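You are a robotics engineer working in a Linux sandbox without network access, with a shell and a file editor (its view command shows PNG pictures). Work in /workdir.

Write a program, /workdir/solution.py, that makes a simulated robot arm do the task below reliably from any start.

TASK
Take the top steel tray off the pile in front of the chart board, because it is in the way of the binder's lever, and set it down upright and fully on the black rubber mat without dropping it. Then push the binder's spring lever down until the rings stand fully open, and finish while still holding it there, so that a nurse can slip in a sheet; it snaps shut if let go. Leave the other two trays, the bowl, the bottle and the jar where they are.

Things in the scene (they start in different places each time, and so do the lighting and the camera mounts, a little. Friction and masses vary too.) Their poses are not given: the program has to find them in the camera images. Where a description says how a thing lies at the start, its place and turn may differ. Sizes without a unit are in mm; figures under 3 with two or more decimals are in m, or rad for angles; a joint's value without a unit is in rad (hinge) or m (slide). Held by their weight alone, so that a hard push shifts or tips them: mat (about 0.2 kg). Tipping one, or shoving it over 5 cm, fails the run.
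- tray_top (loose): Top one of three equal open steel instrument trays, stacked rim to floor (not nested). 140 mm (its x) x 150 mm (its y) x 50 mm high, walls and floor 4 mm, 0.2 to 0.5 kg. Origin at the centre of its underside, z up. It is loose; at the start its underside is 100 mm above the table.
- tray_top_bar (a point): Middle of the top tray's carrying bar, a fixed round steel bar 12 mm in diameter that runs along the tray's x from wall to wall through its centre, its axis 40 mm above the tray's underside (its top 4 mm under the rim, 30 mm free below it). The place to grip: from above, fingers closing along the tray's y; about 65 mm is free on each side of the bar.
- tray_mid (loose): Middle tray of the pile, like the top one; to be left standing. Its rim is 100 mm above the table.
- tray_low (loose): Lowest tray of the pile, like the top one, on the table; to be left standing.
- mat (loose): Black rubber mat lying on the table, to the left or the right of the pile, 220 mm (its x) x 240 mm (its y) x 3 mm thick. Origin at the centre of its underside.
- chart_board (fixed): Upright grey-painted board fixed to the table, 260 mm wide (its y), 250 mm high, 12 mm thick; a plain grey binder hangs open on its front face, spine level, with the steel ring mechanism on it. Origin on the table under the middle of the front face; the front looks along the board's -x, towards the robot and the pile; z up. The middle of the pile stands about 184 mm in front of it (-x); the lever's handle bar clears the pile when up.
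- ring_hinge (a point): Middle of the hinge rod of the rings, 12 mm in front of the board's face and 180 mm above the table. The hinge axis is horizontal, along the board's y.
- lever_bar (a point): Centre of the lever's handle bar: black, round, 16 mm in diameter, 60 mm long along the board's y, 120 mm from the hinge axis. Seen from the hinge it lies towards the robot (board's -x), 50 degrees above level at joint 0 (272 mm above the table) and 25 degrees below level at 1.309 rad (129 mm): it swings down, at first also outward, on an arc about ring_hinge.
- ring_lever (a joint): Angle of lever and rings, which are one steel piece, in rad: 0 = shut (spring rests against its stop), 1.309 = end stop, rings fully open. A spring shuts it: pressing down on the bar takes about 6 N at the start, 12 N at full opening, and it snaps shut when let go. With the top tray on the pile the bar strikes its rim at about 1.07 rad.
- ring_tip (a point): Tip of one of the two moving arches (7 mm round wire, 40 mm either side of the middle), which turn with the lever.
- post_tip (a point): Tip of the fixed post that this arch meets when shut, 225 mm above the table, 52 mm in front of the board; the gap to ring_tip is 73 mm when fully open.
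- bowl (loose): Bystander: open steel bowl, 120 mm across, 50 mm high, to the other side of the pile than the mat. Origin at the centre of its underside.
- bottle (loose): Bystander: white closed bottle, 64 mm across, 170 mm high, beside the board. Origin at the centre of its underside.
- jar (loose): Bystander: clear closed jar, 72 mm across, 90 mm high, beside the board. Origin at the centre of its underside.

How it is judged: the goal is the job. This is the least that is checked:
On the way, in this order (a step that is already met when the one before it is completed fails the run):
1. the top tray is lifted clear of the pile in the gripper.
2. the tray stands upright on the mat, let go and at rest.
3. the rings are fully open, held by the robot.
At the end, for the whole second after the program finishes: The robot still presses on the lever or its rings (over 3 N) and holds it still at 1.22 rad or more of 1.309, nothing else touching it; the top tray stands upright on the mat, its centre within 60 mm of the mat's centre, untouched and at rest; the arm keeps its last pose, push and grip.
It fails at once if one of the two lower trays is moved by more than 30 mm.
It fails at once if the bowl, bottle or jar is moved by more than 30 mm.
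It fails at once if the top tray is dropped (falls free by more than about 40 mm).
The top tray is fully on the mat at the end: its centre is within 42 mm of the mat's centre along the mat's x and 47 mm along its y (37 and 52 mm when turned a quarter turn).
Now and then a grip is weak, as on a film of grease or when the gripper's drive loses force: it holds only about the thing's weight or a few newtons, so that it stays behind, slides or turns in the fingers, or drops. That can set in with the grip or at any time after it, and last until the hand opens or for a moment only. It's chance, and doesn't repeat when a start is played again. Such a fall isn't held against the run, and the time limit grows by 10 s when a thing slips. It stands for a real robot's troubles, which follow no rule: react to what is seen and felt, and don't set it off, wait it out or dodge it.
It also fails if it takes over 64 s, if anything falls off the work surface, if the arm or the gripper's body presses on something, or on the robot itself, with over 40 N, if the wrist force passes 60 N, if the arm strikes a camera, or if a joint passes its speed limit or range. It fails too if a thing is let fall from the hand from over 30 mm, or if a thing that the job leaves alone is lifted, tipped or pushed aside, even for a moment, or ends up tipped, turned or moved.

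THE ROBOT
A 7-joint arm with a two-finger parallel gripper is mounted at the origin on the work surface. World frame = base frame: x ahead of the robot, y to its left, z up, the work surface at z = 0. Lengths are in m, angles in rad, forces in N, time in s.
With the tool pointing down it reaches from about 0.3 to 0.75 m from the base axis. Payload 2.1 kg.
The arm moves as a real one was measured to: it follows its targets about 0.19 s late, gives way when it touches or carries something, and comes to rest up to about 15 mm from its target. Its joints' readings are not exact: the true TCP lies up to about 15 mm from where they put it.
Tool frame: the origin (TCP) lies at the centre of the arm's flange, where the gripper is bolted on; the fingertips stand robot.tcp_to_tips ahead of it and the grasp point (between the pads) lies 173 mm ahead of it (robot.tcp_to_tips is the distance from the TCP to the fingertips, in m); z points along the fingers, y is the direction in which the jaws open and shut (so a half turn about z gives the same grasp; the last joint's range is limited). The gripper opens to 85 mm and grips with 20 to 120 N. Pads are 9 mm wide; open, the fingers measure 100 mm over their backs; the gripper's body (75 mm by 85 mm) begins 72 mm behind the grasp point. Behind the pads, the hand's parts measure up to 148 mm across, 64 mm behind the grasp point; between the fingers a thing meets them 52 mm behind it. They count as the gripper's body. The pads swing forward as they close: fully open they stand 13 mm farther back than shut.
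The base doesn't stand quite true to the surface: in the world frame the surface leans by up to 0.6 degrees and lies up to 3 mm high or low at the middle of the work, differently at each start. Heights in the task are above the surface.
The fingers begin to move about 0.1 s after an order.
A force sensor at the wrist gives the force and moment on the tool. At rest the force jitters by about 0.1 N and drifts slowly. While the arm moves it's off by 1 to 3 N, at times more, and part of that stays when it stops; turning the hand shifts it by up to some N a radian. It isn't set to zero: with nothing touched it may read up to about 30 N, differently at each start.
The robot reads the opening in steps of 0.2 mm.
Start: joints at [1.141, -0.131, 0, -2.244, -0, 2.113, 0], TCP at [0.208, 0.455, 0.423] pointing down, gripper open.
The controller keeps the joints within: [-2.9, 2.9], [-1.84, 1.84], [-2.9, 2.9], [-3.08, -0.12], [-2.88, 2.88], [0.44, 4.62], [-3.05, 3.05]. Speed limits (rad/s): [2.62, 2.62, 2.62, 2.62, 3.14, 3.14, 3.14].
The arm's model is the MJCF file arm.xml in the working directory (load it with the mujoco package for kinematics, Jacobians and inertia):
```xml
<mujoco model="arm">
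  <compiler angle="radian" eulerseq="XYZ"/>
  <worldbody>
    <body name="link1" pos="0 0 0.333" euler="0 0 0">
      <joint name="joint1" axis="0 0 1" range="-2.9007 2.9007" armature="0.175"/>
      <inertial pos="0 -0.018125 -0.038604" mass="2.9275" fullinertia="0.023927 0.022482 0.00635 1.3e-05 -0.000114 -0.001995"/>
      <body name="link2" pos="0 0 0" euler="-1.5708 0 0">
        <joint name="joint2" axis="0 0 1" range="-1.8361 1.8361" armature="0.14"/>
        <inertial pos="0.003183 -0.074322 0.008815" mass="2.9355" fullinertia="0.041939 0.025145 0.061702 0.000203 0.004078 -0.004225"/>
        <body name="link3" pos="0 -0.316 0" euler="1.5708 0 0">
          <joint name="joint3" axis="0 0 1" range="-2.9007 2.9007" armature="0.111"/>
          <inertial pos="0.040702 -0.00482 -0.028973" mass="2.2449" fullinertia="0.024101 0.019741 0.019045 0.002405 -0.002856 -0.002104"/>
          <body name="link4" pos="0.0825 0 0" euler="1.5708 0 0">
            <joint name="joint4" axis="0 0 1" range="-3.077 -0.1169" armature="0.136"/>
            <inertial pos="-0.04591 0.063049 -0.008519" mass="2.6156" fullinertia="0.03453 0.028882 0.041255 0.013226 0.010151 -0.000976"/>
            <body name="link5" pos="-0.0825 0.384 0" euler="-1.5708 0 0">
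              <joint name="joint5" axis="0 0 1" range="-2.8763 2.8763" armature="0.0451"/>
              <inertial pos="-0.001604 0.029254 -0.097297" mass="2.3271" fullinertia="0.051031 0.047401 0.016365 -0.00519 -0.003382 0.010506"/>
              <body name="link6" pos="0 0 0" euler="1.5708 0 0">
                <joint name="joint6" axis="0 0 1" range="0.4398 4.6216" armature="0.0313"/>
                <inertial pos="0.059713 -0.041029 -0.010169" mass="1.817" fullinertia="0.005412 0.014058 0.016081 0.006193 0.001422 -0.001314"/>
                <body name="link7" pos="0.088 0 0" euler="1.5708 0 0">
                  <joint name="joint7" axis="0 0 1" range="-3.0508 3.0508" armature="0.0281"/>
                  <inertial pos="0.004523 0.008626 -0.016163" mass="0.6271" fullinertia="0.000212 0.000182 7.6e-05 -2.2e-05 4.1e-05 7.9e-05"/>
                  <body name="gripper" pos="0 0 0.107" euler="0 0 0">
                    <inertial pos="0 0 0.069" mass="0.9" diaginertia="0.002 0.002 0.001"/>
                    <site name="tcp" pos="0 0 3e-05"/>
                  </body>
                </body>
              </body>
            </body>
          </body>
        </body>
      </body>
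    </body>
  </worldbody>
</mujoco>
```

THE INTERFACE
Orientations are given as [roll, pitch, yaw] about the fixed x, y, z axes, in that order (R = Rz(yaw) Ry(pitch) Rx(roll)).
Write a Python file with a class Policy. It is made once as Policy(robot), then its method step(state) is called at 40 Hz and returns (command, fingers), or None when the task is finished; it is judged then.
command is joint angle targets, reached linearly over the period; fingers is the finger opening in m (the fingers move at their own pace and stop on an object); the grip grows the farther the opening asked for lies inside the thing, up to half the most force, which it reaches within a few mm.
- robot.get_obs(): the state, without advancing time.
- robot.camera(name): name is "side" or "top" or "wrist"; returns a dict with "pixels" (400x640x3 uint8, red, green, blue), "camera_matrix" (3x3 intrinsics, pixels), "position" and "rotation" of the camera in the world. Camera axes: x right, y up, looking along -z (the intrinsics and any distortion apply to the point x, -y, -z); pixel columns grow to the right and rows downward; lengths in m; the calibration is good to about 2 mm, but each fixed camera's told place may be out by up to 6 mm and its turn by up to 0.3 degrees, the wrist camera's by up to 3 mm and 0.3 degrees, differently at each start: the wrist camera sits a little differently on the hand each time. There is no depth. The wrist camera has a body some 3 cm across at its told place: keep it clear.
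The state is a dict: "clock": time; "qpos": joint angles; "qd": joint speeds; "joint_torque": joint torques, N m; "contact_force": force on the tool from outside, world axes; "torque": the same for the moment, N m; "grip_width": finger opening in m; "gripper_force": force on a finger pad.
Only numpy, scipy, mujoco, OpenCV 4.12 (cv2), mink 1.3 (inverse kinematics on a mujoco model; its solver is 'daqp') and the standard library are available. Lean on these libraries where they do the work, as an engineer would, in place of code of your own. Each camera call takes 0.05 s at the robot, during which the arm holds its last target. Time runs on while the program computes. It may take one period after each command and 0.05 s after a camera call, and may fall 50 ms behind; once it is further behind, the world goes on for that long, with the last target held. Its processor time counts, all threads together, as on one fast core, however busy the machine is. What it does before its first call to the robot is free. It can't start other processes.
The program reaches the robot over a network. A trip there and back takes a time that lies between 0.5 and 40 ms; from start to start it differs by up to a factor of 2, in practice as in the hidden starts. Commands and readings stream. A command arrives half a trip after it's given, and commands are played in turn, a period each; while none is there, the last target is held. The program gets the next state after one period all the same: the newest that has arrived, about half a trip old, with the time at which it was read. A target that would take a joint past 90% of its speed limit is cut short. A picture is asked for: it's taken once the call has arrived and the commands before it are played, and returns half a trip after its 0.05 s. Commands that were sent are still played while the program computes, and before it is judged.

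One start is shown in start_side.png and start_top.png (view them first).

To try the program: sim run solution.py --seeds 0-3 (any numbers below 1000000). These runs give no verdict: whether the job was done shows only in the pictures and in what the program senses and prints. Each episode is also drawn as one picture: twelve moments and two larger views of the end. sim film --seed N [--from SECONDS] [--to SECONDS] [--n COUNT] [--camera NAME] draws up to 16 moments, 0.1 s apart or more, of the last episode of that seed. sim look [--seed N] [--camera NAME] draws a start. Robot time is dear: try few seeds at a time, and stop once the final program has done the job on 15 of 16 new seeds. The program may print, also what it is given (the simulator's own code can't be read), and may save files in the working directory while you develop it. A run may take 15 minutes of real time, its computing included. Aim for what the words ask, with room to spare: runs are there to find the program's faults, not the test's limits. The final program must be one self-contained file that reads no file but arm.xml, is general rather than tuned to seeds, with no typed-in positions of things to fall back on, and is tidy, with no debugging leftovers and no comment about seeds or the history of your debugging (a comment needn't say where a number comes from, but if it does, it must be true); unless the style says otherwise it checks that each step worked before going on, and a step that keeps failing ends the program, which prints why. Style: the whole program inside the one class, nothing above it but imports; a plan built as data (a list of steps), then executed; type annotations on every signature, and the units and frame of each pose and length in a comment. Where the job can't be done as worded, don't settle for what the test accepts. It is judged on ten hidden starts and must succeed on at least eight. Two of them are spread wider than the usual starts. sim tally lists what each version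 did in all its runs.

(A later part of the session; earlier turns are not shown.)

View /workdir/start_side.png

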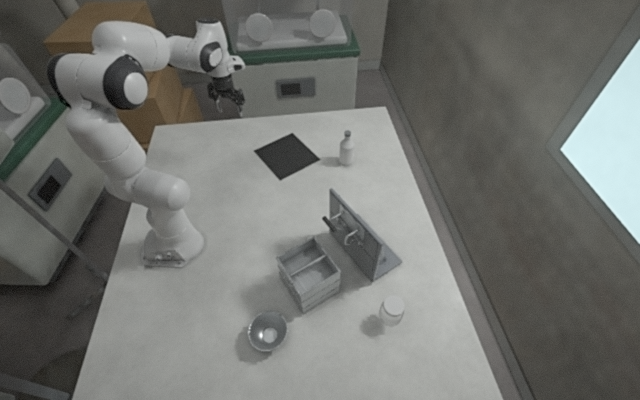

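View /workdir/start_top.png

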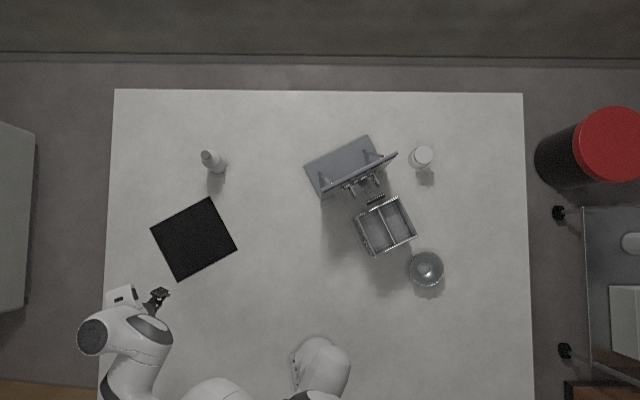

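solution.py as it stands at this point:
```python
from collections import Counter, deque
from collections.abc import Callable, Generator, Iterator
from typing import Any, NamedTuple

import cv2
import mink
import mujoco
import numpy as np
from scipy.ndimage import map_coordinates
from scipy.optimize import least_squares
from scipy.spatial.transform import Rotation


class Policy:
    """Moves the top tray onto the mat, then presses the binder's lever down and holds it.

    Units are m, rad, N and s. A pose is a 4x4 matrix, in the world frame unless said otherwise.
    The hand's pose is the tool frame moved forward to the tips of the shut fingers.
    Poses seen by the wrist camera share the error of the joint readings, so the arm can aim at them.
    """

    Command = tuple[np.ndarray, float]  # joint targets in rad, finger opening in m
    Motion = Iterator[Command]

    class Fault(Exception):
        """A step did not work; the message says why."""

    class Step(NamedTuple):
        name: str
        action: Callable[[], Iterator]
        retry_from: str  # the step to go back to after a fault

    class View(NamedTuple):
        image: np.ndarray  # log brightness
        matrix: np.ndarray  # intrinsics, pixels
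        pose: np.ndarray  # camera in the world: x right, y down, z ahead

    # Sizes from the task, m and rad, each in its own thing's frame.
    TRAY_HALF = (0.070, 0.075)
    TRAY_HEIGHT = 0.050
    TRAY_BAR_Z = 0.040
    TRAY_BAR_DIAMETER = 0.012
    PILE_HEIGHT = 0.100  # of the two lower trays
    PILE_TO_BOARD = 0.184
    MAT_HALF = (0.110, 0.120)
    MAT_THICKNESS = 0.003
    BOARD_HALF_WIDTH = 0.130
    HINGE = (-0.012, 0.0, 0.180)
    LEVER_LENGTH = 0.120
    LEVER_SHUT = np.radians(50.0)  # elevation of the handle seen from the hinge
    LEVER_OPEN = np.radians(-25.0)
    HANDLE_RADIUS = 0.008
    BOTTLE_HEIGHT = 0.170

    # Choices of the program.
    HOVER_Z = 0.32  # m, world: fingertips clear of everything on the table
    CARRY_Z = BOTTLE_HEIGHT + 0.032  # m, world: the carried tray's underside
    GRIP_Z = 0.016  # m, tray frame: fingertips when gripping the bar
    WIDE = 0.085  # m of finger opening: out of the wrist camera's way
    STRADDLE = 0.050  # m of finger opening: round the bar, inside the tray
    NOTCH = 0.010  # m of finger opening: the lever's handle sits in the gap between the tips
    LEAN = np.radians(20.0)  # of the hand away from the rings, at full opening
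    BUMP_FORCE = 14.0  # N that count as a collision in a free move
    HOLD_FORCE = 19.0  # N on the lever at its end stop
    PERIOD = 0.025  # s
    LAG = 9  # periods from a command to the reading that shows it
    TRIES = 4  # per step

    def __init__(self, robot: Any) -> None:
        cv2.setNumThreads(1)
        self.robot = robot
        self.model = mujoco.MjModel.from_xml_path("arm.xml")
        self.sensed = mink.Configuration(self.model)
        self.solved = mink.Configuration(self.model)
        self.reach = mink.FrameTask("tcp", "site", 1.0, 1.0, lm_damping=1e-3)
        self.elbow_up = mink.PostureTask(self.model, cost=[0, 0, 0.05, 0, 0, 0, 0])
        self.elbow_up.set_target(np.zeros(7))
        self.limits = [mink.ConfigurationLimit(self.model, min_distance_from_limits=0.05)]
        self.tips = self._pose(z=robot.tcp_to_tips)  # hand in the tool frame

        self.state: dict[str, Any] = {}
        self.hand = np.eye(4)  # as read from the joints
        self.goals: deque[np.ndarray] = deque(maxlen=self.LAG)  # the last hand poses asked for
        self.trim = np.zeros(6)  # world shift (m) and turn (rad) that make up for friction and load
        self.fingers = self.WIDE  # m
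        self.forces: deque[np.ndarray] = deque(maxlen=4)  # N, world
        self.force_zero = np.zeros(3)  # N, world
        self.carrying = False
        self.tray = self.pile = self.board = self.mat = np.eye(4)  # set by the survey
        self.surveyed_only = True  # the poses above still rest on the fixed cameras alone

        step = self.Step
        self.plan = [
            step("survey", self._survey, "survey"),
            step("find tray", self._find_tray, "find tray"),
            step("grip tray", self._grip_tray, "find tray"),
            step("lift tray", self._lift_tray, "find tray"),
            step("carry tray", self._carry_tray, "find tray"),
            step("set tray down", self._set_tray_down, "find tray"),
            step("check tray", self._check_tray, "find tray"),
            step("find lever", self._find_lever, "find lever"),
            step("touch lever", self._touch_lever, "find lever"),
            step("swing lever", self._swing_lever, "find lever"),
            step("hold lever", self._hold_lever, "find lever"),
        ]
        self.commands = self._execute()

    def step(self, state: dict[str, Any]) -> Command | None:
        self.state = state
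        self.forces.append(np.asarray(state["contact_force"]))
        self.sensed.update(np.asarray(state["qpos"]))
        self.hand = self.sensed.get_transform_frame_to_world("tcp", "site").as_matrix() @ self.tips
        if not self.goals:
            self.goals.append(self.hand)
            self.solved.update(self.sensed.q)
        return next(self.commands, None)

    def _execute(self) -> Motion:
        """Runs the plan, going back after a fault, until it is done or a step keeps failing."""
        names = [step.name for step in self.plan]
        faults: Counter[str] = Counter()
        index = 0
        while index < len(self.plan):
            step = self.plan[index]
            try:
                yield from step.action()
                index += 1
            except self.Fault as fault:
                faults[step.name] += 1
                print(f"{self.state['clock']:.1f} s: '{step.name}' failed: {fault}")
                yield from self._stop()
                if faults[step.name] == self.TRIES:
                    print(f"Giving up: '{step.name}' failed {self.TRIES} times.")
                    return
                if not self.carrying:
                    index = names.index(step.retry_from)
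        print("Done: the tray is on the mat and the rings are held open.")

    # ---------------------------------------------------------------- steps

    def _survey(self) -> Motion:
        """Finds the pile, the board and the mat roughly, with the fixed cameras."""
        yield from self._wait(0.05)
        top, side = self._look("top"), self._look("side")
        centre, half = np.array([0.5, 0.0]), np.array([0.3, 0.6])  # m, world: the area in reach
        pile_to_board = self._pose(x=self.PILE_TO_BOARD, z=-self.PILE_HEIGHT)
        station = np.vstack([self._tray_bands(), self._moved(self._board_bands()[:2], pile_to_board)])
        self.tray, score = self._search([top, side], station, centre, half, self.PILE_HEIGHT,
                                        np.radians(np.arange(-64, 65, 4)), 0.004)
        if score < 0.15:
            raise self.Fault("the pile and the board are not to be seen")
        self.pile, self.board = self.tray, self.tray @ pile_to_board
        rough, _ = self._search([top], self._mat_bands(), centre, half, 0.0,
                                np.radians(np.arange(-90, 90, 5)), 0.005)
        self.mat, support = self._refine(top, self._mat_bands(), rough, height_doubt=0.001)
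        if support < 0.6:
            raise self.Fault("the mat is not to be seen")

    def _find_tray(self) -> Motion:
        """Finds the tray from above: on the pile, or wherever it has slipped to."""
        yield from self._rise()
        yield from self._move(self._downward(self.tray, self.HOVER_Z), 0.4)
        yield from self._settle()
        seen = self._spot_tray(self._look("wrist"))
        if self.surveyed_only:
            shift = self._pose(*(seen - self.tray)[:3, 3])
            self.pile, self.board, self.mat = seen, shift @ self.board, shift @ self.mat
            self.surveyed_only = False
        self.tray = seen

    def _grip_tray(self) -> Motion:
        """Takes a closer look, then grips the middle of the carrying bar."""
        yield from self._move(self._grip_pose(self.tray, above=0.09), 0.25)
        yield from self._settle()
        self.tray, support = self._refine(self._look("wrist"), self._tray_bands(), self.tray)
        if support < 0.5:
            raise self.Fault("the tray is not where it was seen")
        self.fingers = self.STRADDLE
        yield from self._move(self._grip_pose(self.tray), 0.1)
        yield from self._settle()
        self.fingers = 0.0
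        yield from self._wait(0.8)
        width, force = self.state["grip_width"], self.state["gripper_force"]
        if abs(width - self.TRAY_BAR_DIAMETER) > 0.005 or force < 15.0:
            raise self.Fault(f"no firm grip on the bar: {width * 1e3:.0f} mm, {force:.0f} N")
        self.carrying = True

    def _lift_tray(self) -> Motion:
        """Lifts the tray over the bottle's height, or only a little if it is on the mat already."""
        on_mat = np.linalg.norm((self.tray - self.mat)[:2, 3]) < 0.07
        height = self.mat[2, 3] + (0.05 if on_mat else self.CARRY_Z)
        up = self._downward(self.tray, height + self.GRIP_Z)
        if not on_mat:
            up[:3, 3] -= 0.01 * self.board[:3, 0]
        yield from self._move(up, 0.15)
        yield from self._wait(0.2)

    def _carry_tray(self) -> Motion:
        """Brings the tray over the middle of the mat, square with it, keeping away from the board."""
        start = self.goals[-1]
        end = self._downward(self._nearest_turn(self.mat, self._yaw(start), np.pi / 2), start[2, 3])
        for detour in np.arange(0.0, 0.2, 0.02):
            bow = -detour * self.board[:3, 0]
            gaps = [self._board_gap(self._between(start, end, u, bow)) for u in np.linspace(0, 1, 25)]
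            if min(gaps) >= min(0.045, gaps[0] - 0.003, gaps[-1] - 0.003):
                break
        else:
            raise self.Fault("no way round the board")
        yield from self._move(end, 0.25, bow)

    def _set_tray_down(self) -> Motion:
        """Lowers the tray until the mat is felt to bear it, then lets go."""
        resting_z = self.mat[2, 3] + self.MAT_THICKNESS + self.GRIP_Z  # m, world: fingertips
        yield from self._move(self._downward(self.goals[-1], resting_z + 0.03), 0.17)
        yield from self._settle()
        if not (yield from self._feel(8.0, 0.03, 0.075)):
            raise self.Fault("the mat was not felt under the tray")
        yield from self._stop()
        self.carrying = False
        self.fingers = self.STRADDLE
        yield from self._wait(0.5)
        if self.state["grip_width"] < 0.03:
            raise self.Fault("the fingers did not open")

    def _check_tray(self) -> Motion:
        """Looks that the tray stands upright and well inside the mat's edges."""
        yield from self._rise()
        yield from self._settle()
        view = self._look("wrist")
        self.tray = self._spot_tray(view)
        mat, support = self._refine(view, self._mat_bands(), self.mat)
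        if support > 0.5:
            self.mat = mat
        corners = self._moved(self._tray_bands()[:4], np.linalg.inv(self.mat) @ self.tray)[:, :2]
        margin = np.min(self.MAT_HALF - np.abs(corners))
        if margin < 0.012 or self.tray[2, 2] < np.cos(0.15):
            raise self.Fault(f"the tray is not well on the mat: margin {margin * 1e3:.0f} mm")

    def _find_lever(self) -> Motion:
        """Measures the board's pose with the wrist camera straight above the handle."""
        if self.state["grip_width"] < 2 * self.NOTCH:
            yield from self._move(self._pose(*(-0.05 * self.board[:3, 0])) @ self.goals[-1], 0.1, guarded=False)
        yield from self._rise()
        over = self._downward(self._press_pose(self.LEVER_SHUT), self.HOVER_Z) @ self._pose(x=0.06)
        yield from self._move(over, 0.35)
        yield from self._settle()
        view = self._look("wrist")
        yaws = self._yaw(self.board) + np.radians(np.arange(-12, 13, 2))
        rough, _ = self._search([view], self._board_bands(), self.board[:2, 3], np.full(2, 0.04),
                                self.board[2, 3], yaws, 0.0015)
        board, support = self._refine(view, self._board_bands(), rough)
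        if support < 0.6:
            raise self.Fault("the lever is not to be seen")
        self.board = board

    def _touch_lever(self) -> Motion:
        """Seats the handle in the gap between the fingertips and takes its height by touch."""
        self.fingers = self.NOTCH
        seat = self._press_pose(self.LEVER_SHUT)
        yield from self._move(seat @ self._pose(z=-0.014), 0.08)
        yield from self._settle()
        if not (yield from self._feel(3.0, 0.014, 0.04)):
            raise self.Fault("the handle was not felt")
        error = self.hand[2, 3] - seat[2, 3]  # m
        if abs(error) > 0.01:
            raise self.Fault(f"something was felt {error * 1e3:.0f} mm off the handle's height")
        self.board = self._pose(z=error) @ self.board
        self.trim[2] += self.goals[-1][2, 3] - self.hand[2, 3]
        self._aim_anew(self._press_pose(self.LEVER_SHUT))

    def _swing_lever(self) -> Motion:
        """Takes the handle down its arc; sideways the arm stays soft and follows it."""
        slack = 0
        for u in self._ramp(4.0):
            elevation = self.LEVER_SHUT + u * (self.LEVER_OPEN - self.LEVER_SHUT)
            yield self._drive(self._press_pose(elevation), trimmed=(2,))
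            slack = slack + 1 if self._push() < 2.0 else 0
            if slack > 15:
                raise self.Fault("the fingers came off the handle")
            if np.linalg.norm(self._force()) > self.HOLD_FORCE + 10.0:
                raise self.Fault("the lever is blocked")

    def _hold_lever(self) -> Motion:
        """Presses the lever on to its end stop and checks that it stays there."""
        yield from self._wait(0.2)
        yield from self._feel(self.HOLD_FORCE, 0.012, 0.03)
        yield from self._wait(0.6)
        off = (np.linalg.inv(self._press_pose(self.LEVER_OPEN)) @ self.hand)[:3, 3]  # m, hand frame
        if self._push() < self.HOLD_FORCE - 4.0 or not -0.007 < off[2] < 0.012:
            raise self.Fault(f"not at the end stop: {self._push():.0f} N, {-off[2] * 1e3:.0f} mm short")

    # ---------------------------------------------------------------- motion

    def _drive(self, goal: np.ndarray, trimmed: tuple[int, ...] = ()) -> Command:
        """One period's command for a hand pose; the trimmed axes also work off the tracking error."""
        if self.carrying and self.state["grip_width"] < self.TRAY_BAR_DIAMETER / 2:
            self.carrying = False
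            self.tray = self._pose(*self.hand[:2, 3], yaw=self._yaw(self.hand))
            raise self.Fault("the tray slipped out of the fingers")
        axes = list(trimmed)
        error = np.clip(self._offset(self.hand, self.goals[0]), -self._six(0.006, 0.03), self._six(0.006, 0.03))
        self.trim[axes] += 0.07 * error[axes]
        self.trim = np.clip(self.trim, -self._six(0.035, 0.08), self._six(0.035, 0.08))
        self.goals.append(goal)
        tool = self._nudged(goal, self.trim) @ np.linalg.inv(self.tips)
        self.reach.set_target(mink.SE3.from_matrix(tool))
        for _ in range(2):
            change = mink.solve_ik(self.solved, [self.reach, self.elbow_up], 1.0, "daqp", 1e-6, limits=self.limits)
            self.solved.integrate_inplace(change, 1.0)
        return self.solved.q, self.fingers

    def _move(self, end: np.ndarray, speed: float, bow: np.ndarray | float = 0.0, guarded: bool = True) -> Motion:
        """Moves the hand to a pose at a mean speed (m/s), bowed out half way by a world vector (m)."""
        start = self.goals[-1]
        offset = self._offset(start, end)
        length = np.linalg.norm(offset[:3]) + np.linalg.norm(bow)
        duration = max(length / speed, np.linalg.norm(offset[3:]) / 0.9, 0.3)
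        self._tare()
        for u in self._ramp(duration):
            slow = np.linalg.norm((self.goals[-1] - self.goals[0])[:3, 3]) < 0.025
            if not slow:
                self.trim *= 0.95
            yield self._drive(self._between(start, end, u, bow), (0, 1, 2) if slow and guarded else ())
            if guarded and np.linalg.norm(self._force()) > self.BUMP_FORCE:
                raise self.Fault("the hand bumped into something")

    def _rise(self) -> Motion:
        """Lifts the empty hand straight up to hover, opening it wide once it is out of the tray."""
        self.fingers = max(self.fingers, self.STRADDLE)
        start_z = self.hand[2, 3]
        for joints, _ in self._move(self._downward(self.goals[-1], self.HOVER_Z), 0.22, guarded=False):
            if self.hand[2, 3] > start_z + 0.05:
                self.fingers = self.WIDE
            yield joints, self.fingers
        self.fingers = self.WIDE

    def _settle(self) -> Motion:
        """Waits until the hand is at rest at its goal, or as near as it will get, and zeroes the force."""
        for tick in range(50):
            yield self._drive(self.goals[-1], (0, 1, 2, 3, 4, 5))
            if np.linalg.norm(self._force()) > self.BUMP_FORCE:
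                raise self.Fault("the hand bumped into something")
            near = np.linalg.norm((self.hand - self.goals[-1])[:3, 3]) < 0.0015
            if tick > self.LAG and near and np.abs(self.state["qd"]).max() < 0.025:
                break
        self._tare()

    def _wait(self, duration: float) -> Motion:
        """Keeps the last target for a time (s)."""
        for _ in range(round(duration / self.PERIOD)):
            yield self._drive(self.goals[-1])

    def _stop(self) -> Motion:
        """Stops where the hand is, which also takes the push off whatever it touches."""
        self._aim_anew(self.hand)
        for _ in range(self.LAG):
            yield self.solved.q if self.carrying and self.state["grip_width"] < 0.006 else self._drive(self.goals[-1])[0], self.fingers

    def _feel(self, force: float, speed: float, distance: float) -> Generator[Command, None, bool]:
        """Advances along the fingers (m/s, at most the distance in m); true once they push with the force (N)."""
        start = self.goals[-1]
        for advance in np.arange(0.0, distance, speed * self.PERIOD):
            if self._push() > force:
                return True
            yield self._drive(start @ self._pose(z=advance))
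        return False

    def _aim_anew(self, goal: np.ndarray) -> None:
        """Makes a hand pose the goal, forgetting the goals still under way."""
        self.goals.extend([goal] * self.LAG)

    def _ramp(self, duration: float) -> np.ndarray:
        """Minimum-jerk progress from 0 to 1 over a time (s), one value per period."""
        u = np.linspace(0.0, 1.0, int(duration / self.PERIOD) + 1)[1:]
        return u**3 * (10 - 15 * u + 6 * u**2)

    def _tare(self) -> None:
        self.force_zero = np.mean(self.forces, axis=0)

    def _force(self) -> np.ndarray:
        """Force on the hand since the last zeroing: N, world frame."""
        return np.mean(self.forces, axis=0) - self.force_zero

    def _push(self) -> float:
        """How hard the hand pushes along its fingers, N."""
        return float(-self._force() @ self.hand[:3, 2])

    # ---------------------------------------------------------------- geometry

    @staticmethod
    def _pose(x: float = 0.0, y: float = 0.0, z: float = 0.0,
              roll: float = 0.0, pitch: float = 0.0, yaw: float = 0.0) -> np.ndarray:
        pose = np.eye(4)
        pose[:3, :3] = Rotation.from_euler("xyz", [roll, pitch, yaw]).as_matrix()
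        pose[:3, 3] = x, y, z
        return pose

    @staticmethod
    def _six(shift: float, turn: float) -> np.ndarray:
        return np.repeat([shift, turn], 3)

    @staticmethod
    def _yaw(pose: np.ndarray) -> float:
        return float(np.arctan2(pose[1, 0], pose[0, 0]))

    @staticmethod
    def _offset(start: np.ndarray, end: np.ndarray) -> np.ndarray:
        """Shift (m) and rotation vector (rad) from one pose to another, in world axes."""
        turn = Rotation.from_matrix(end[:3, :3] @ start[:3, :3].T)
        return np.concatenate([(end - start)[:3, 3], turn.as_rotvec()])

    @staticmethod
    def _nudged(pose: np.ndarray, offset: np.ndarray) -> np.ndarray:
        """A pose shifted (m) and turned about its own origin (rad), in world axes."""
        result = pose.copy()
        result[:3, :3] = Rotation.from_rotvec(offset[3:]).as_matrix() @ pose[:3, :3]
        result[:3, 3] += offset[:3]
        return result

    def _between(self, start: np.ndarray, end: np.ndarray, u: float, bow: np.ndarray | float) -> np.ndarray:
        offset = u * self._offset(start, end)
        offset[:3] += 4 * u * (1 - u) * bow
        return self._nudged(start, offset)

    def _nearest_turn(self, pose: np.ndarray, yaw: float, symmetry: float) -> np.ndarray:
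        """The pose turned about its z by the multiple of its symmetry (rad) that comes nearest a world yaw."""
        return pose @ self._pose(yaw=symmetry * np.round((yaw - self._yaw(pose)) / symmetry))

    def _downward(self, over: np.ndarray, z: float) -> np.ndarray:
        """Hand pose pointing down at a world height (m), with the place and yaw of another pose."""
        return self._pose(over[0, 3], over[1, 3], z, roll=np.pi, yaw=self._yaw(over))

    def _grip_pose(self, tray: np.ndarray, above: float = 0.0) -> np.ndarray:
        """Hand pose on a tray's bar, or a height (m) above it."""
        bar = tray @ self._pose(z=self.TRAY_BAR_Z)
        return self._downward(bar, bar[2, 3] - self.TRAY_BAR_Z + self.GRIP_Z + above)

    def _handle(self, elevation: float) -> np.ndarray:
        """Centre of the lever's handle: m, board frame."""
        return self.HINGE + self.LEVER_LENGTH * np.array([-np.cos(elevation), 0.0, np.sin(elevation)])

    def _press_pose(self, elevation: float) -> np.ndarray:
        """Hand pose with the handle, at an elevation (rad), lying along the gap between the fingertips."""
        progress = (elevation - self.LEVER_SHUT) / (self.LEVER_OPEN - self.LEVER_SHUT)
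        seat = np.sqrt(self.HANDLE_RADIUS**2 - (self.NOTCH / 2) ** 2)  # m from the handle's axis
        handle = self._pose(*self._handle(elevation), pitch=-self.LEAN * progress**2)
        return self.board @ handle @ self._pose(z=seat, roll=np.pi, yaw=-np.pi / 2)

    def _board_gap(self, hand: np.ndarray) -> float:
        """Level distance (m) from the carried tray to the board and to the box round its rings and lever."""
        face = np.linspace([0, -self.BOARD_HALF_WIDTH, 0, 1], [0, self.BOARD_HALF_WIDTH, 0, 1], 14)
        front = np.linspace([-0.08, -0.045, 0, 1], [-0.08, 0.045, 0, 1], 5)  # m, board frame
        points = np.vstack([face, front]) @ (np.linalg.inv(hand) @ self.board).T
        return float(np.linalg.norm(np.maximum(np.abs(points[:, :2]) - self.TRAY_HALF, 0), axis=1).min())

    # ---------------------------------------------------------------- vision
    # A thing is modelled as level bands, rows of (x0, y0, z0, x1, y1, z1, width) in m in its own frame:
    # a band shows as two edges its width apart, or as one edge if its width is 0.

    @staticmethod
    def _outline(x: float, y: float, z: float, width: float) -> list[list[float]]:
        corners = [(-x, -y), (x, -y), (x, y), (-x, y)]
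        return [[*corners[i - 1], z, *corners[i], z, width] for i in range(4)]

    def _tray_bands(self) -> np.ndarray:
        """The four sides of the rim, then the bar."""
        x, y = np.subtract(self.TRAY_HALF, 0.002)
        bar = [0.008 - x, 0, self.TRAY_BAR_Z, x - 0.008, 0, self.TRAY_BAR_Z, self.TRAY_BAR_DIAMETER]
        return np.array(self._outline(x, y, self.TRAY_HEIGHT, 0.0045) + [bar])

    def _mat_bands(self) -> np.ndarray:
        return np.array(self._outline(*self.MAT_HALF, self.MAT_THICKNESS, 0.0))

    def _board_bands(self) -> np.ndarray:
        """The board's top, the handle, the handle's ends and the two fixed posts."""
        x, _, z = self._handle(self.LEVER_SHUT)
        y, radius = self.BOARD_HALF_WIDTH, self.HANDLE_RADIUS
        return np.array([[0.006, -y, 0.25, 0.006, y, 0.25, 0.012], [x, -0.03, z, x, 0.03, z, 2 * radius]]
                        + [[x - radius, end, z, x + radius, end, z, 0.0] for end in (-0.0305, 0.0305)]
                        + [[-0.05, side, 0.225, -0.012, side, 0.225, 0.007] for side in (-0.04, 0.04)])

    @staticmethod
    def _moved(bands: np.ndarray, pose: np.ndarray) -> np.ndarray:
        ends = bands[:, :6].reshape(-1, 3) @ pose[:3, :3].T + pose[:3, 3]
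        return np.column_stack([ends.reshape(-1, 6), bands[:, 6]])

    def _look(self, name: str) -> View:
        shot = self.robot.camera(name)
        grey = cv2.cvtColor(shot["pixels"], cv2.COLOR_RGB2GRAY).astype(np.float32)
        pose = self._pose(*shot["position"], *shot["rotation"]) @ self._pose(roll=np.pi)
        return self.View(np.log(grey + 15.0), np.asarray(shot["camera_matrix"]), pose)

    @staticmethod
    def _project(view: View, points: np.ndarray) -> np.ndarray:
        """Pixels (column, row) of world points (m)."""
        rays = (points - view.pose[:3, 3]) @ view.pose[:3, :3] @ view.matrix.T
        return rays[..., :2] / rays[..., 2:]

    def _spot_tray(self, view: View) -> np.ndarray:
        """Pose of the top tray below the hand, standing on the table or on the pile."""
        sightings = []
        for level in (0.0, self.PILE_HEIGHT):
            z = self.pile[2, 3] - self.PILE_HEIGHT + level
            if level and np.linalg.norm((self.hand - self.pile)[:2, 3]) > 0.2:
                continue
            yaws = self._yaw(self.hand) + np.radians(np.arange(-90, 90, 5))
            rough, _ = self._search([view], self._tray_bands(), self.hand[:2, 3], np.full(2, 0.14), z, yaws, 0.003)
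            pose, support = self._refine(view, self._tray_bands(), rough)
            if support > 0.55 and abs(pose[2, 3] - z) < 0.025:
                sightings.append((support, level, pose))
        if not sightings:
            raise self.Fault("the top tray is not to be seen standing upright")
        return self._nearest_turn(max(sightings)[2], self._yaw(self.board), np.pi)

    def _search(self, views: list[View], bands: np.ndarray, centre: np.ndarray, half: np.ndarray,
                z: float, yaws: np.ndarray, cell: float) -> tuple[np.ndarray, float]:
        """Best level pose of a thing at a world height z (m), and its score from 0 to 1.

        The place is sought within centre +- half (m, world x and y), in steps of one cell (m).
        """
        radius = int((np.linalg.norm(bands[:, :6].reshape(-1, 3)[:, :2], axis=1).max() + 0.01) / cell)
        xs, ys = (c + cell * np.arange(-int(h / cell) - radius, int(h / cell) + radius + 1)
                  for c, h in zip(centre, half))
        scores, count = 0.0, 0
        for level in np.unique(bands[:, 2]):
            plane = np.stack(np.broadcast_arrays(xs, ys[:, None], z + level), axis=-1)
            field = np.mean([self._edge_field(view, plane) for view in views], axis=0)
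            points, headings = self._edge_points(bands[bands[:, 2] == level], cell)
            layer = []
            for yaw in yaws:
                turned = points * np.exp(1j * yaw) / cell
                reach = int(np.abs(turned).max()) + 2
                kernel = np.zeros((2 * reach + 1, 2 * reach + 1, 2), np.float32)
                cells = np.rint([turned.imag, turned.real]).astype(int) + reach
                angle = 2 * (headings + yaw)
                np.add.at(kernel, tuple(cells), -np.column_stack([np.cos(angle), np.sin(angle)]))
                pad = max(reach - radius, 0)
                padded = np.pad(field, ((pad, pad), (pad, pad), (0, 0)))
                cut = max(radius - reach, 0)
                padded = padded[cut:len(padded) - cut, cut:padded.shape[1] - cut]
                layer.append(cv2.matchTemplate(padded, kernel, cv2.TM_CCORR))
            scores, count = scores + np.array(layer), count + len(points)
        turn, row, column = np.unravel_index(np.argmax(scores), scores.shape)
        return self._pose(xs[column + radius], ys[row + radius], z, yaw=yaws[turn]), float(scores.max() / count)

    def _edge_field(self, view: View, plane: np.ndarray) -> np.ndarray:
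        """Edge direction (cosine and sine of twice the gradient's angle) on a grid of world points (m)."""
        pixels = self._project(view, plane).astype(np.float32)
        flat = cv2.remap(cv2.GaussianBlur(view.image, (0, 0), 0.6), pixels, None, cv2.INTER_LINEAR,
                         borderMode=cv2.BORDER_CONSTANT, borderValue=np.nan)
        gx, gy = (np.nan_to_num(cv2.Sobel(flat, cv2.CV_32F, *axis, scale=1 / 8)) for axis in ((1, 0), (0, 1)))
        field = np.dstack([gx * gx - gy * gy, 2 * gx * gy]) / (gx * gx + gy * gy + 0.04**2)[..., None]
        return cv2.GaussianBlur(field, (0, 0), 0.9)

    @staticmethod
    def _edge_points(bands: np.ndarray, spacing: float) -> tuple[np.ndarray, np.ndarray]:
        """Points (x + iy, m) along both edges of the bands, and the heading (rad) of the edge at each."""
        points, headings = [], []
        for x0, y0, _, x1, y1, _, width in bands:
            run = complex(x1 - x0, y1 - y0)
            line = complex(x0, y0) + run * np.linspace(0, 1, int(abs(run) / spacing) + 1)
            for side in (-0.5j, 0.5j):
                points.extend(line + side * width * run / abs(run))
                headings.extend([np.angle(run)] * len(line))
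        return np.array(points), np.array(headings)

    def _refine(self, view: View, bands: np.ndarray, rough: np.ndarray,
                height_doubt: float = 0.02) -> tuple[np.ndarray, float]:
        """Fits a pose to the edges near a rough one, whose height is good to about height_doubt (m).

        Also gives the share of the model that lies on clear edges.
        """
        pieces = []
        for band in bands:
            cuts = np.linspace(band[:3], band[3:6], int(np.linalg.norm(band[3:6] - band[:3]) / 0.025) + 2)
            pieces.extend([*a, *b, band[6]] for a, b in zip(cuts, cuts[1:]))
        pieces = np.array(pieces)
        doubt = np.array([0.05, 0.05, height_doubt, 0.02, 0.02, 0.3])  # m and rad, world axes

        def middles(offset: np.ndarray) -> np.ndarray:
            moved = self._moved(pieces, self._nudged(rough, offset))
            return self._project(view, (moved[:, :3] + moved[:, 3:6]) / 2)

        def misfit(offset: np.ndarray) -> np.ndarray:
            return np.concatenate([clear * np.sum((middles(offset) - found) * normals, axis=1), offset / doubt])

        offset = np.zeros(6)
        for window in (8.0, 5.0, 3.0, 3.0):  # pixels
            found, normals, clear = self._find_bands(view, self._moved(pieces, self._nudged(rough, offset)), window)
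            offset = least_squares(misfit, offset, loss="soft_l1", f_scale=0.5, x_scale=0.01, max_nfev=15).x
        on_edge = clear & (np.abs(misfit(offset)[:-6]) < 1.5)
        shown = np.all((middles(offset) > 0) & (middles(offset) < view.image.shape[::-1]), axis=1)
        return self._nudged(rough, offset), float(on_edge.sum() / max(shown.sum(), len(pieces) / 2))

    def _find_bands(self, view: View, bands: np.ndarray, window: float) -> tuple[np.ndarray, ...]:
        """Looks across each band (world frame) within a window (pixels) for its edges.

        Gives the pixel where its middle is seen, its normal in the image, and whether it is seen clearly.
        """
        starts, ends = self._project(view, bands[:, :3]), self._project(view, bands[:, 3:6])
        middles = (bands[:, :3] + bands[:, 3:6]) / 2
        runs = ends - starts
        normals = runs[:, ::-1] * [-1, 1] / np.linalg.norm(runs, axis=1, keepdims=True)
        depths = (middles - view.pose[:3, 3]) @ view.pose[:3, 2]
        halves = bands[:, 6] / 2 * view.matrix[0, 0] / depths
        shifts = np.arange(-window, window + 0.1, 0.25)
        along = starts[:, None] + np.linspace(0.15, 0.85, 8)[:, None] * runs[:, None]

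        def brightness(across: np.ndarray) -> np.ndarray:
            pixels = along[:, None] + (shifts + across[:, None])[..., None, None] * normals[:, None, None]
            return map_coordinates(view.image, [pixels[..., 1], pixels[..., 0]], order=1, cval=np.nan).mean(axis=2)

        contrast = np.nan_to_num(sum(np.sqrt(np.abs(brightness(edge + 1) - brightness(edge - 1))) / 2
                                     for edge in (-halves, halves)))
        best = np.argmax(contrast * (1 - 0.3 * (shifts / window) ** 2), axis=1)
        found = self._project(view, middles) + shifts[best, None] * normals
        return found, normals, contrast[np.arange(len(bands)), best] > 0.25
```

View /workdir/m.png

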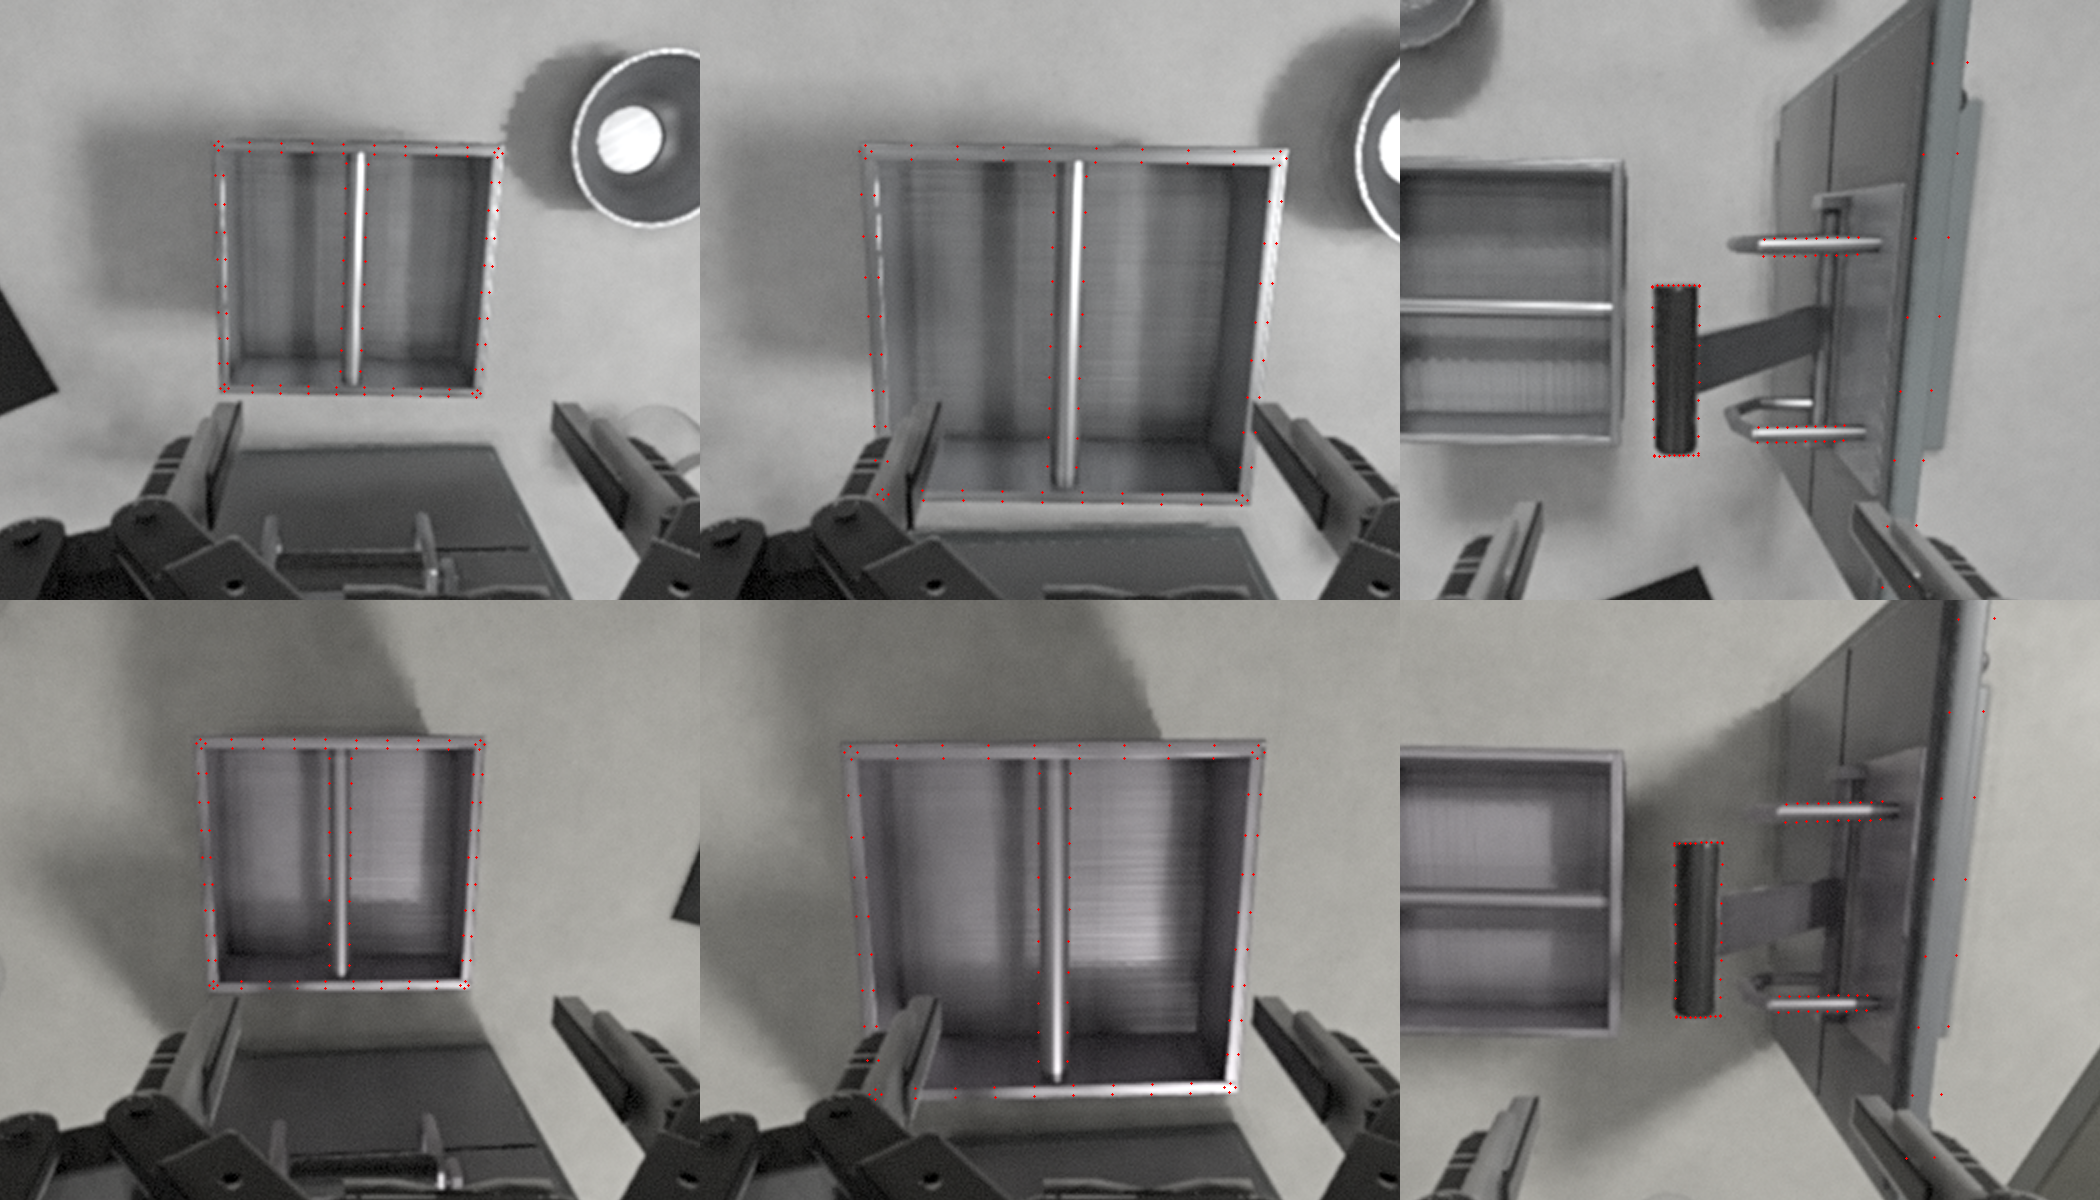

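```bash
cd /workdir; python - <<'E'
s=open('solution.py').read()
a=s.index('    def _refine(');b=s.index('    def _find_bands(')
s=s[:a]+'''    def _refine(self, view: View, bands: np.ndarray, rough: np.ndarray,
                height_doubt: float = 0.02) -> tuple[np.ndarray, float]:
        """Fits a level pose to the edges near a rough one, whose height is good to about height_doubt (m).

        Also gives the share of the model that lies on clear edges.
        """
        pieces = []
        for band in bands:
            cuts = np.linspace(band[:3], band[3:6], int(np.linalg.norm(band[3:6] - band[:3]) / 0.025) + 2)
            pieces.extend([*a, *b, band[6]] for a, b in zip(cuts, cuts[1:]))
        pieces = np.array(pieces)

        def pose(change: np.ndarray) -> np.ndarray:
            return rough @ self._pose(*change[:3], yaw=change[3])

        def middles(change: np.ndarray) -> np.ndarray:
            moved = self._moved(pieces, pose(change))
            return self._project(view, (moved[:, :3] + moved[:, 3:6]) / 2)

        def misfit(change: np.ndarray) -> np.ndarray:
            across = clear * np.sum((middles(change) - found) * normals, axis=1)
            return np.append(across, change / [0.05, 0.05, height_doubt, 0.3])

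        change = np.zeros(4)  # x, y, z (m) and yaw (rad), in the rough pose's frame
        for window in (8.0, 5.0, 3.0, 3.0):  # pixels
            found, normals, clear = self._find_bands(view, self._moved(pieces, pose(change)), window)
            change = least_squares(misfit, change, loss="soft_l1", f_scale=0.5, x_scale=0.01, max_nfev=15).x
        on_edge = clear & (np.abs(misfit(change)[:-4]) < 1.5)
        shown = np.all((middles(change) > 0) & (middles(change) < view.image.shape[::-1]), axis=1)
        return pose(change), float(on_edge.sum() / max(shown.sum(), len(pieces) / 2))

'''+s[b:]
s=s.replace("if margin < 0.012 or self.tray[2, 2] < np.cos(0.15):","if margin < 0.012:")
open('solution.py','w').write(s)
E
OMP_NUM_THREADS=1 python off.py | tail -14
cat > wrap.txt <<'E'

import pickle
Base=Policy
class Policy(Base):
    def __init__(s,robot):
        s.log=[];s.shots=[];s.cur='';s.fits=[];s.id=None
        class Rb:
            tcp_to_tips=robot.tcp_to_tips
            def camera(_,n):
                d=robot.camera(n);s.shots.append((s.cur,n,d));return d
        super().__init__(Rb())
        def w(st):
            def f():
                s.cur=st.name
                yield from st.action()
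                print('%.1f %s'%(s.state['clock'],st.name),np.round(s._force(),1),'w %.1f gf %.0f'%(s.state['grip_width']*1e3,s.state['gripper_force']))
            return st._replace(action=f)
        s.plan[:]=[w(x) for x in s.plan]
    def _refine(s,v,b,r,**k):
        T,su=super()._refine(v,b,r,**k);s.fits.append((len(s.shots)-1,b,T,su))
        print('   fit',len(b),np.round(T[:3,3]*1e3,1),'%.1f sup %.2f'%(np.degrees(s._yaw(T)),su));return T,su
    def step(s,st):
        c=super().step(st)
        s.log.append((s.cur,st,s.hand,s.goals[-1],s.trim.copy(),s._force(),s.board))
        if c is None:
            print('end',np.round((np.linalg.inv(s._press_pose(s.LEVER_OPEN))@s.hand)[:3,3]*1e3,1))
            n='%d'%(s.shots[0][2]['position'][0]*1e7);print('ID',n)
            pickle.dump((s.log,s.shots,s.fits),open(f'data/r{n}.pkl','wb'))
        return c
E
cat > go.sh <<'E'
#!/bin/bash
cd /workdir; cat solution.py wrap.txt $2 > dev.py; sim run dev.py --seeds $1 > out.txt; cat out.txt
python - <<'P'
import re,os
for blk in re.split(r'(?m)^(?=seed \d+:)',open('out.txt').read()):
    m=re.search(r'ID (\d+)',blk)
    if m: os.rename(f'data/r{m[1]}.pkl','data/run%s.pkl'%re.match(r'seed (\d+)',blk)[1])
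P
E
chmod +x go.sh; ./go.sh 2-3
```

```text
[492.  84. 100.   0.   0.  -8.] [499.7  78.3 106.    0.    0.   -8.6] 0.30919861793518066
b [497.1  80.2 106.9   0.    0.   -8.1] 1.0 0.01689767837524414
c [496.3  81.4 106.2   0.    0.   -7.8] 0.896551724137931 0.01806473731994629
d [498.2  73.  102.3   0.    0.   -8.4] 0.9655172413793104 0.016437768936157227
e [498.4  74.  102.    0.    0.   -8.5] 0.9310344827586207 0.016337871551513672
e [675.7  49.4   6.    0.    0.   -6. ] 0.43273550271987915 [674.3  51.9  12.    0.    0.   -5.9] [0.5856 0.061  0.2839] 0.7 0.11542606353759766
d [675.7  47.9   6.    0.    0.   -6. ] 0.5211357474327087 [676.2  47.1   5.3   0.    0.   -6.1] [0.5875 0.0565 0.2772] 0.9 0.11292147636413574
[ 472. -100.  100.    0.    0.   24.] [ 477.7 -106.4  103.1    0.     0.    23.3] 0.3014554977416992
b [ 476.5 -103.3  102.7    0.     0.    23.5] 0.896551724137931 0.015480279922485352
c [ 475.7 -102.2  103.1    0.     0.    23.9] 0.896551724137931 0.017496347427368164
d [ 478.8 -106.7  102.1    0.     0.    23. ] 1.0 0.015478134155273438
e [ 479.3 -105.3  104.4    0.     0.    23.1] 1.0 0.015259265899658203
e [646.1 -22.2   3.1   0.    0.   26. ] 0.41331419348716736 [646.9 -23.6   4.    0.    0.   25.1] [ 0.5661 -0.0613  0.276 ] 0.9 0.11330151557922363
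d [646.1 -22.2   3.1   0.    0.   26. ] 0.5074076056480408 [646.2 -21.8   4.8   0.    0.   25.9] [ 0.566  -0.0607  0.2768] 0.8947368421052632 0.1124114990234375
seed 2: ran (32.03 s, 1.37 s of it while the program computed)
  peaks (forces smoothed over 0.04 s; joint_speed as a share of its limit): {'wrist_N': 22.9, 'joint_speed': 0.67}
  printed:
       fit 4 [ 5.224e+02 -3.113e+02 -3.000e-01] 15.5 sup 1.00
    0.1 survey [-0.2 -1.6 -6.6] w 85.4 gf 0
       fit 5 [502.4  78.9  46.6] -8.6 sup 1.00
       fit 5 [499.9  78.2 105.1] -8.6 sup 1.00
    4.1 find tray [0. 0. 0.] w 85.0 gf 0
       fit 5 [497.2  80.  106.6] -8.1 sup 0.97
    8.4 grip tray [ 0.4  0.3 -1.1] w 8.7 gf 59
    9.3 lift tray [-0.  -0.1 -2.3] w 8.5 gf 59
    11.0 carry tray [ 0.2 -1.1 -1.3] w 8.5 gf 58
    15.8 set tray down [0.1 0.2 4.8] w 50.0 gf 0
       fit 5 [ 512.7 -325.7   24.2] 15.4 sup 1.00
       fit 4 [ 520.1 -327.3   -6. ] 15.7 sup 1.00
    18.0 check tray [0. 0. 0.] w 85.0 gf 0
       fit 6 [675.6  46.5   4.6] -6.2 sup 0.89
    21.4 find lever [0. 0. 0.] w 85.0 gf 0
    25.0 touch lever [-0.8 -0.5  3.1] w 10.0 gf 2
    29.0 swing lever [-7.   1.8 12.2] w 10.0 gf 5
    30.7 hold lever [-12.5   1.7  19.1] w 10.0 gf 8
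    Done: the tray is on the mat and the rings are held open.
    end [-6.1  2.6 -0.6]
    ID 3868673
seed 3: ran (39.23 s, 1.56 s of it while the program computed)
  peaks (forces smoothed over 0.04 s; joint_speed as a share of its limit): {'wrist_N': 22.3, 'joint_speed': 0.73}
  printed:
       fit 4 [ 3.071e+02  2.866e+02 -3.000e-01] 8.8 sup 1.00
    0.1 survey [2.2 0.  0.3] w 85.4 gf 0
       fit 5 [ 482.9 -115.6   14.4] 24.4 sup 0.76
       fit 5 [ 477.5 -106.6  103.2] 23.4 sup 1.00
    4.2 find tray [0. 0. 0.] w 85.0 gf 0
       fit 5 [ 476.1 -103.4  103. ] 23.8 sup 0.90
    8.6 s: 'grip tray' failed: no firm grip on the bar: 11 mm, 11 N
       fit 5 [ 485.7 -118.2   12.4] 23.2 sup 0.76
       fit 5 [ 478.9 -109.4  103.5] 23.3 sup 1.00
    11.3 find tray [0. 0. 0.] w 85.0 gf 0
       fit 5 [ 477.6 -105.9  103. ] 23.9 sup 0.93
    15.6 grip tray [ 0.5 -0.  -0.7] w 8.7 gf 59
    16.5 lift tray [-1.1 -0.4 -2. ] w 8.7 gf 58
    18.2 carry tray [-0.1  0.7 -1.9] w 8.7 gf 58
    22.7 set tray down [ 0.4 -0.3  5.3] w 50.0 gf 0
       fit 5 [313.8 269.9  22.6] 8.9 sup 0.97
       fit 4 [323.  290.7  -3.1] 9.1 sup 1.00
    25.0 check tray [0. 0. 0.] w 85.0 gf 0
       fit 6 [644.6 -22.8   2. ] 25.6 sup 0.89
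    28.1 find lever [0. 0. 0.] w 85.0 gf 0
    31.8 touch lever [-1.1  0.1  3.1] w 10.0 gf 2
    35.8 swing lever [-8.1 -0.5  8.7] w 10.0 gf 5
    37.9 hold lever [-14.8  -1.7  16.6] w 10.0 gf 10
    Done: the tray is on the mat and the rings are held open.
    end [-3.4  8.9  2.2]
    ID 3882332
seed 2 drawn, picture: /workdir/pics/film_22_2.png
seed 3 drawn, picture: /workdir/pics/film_22_3.png
2 run
```

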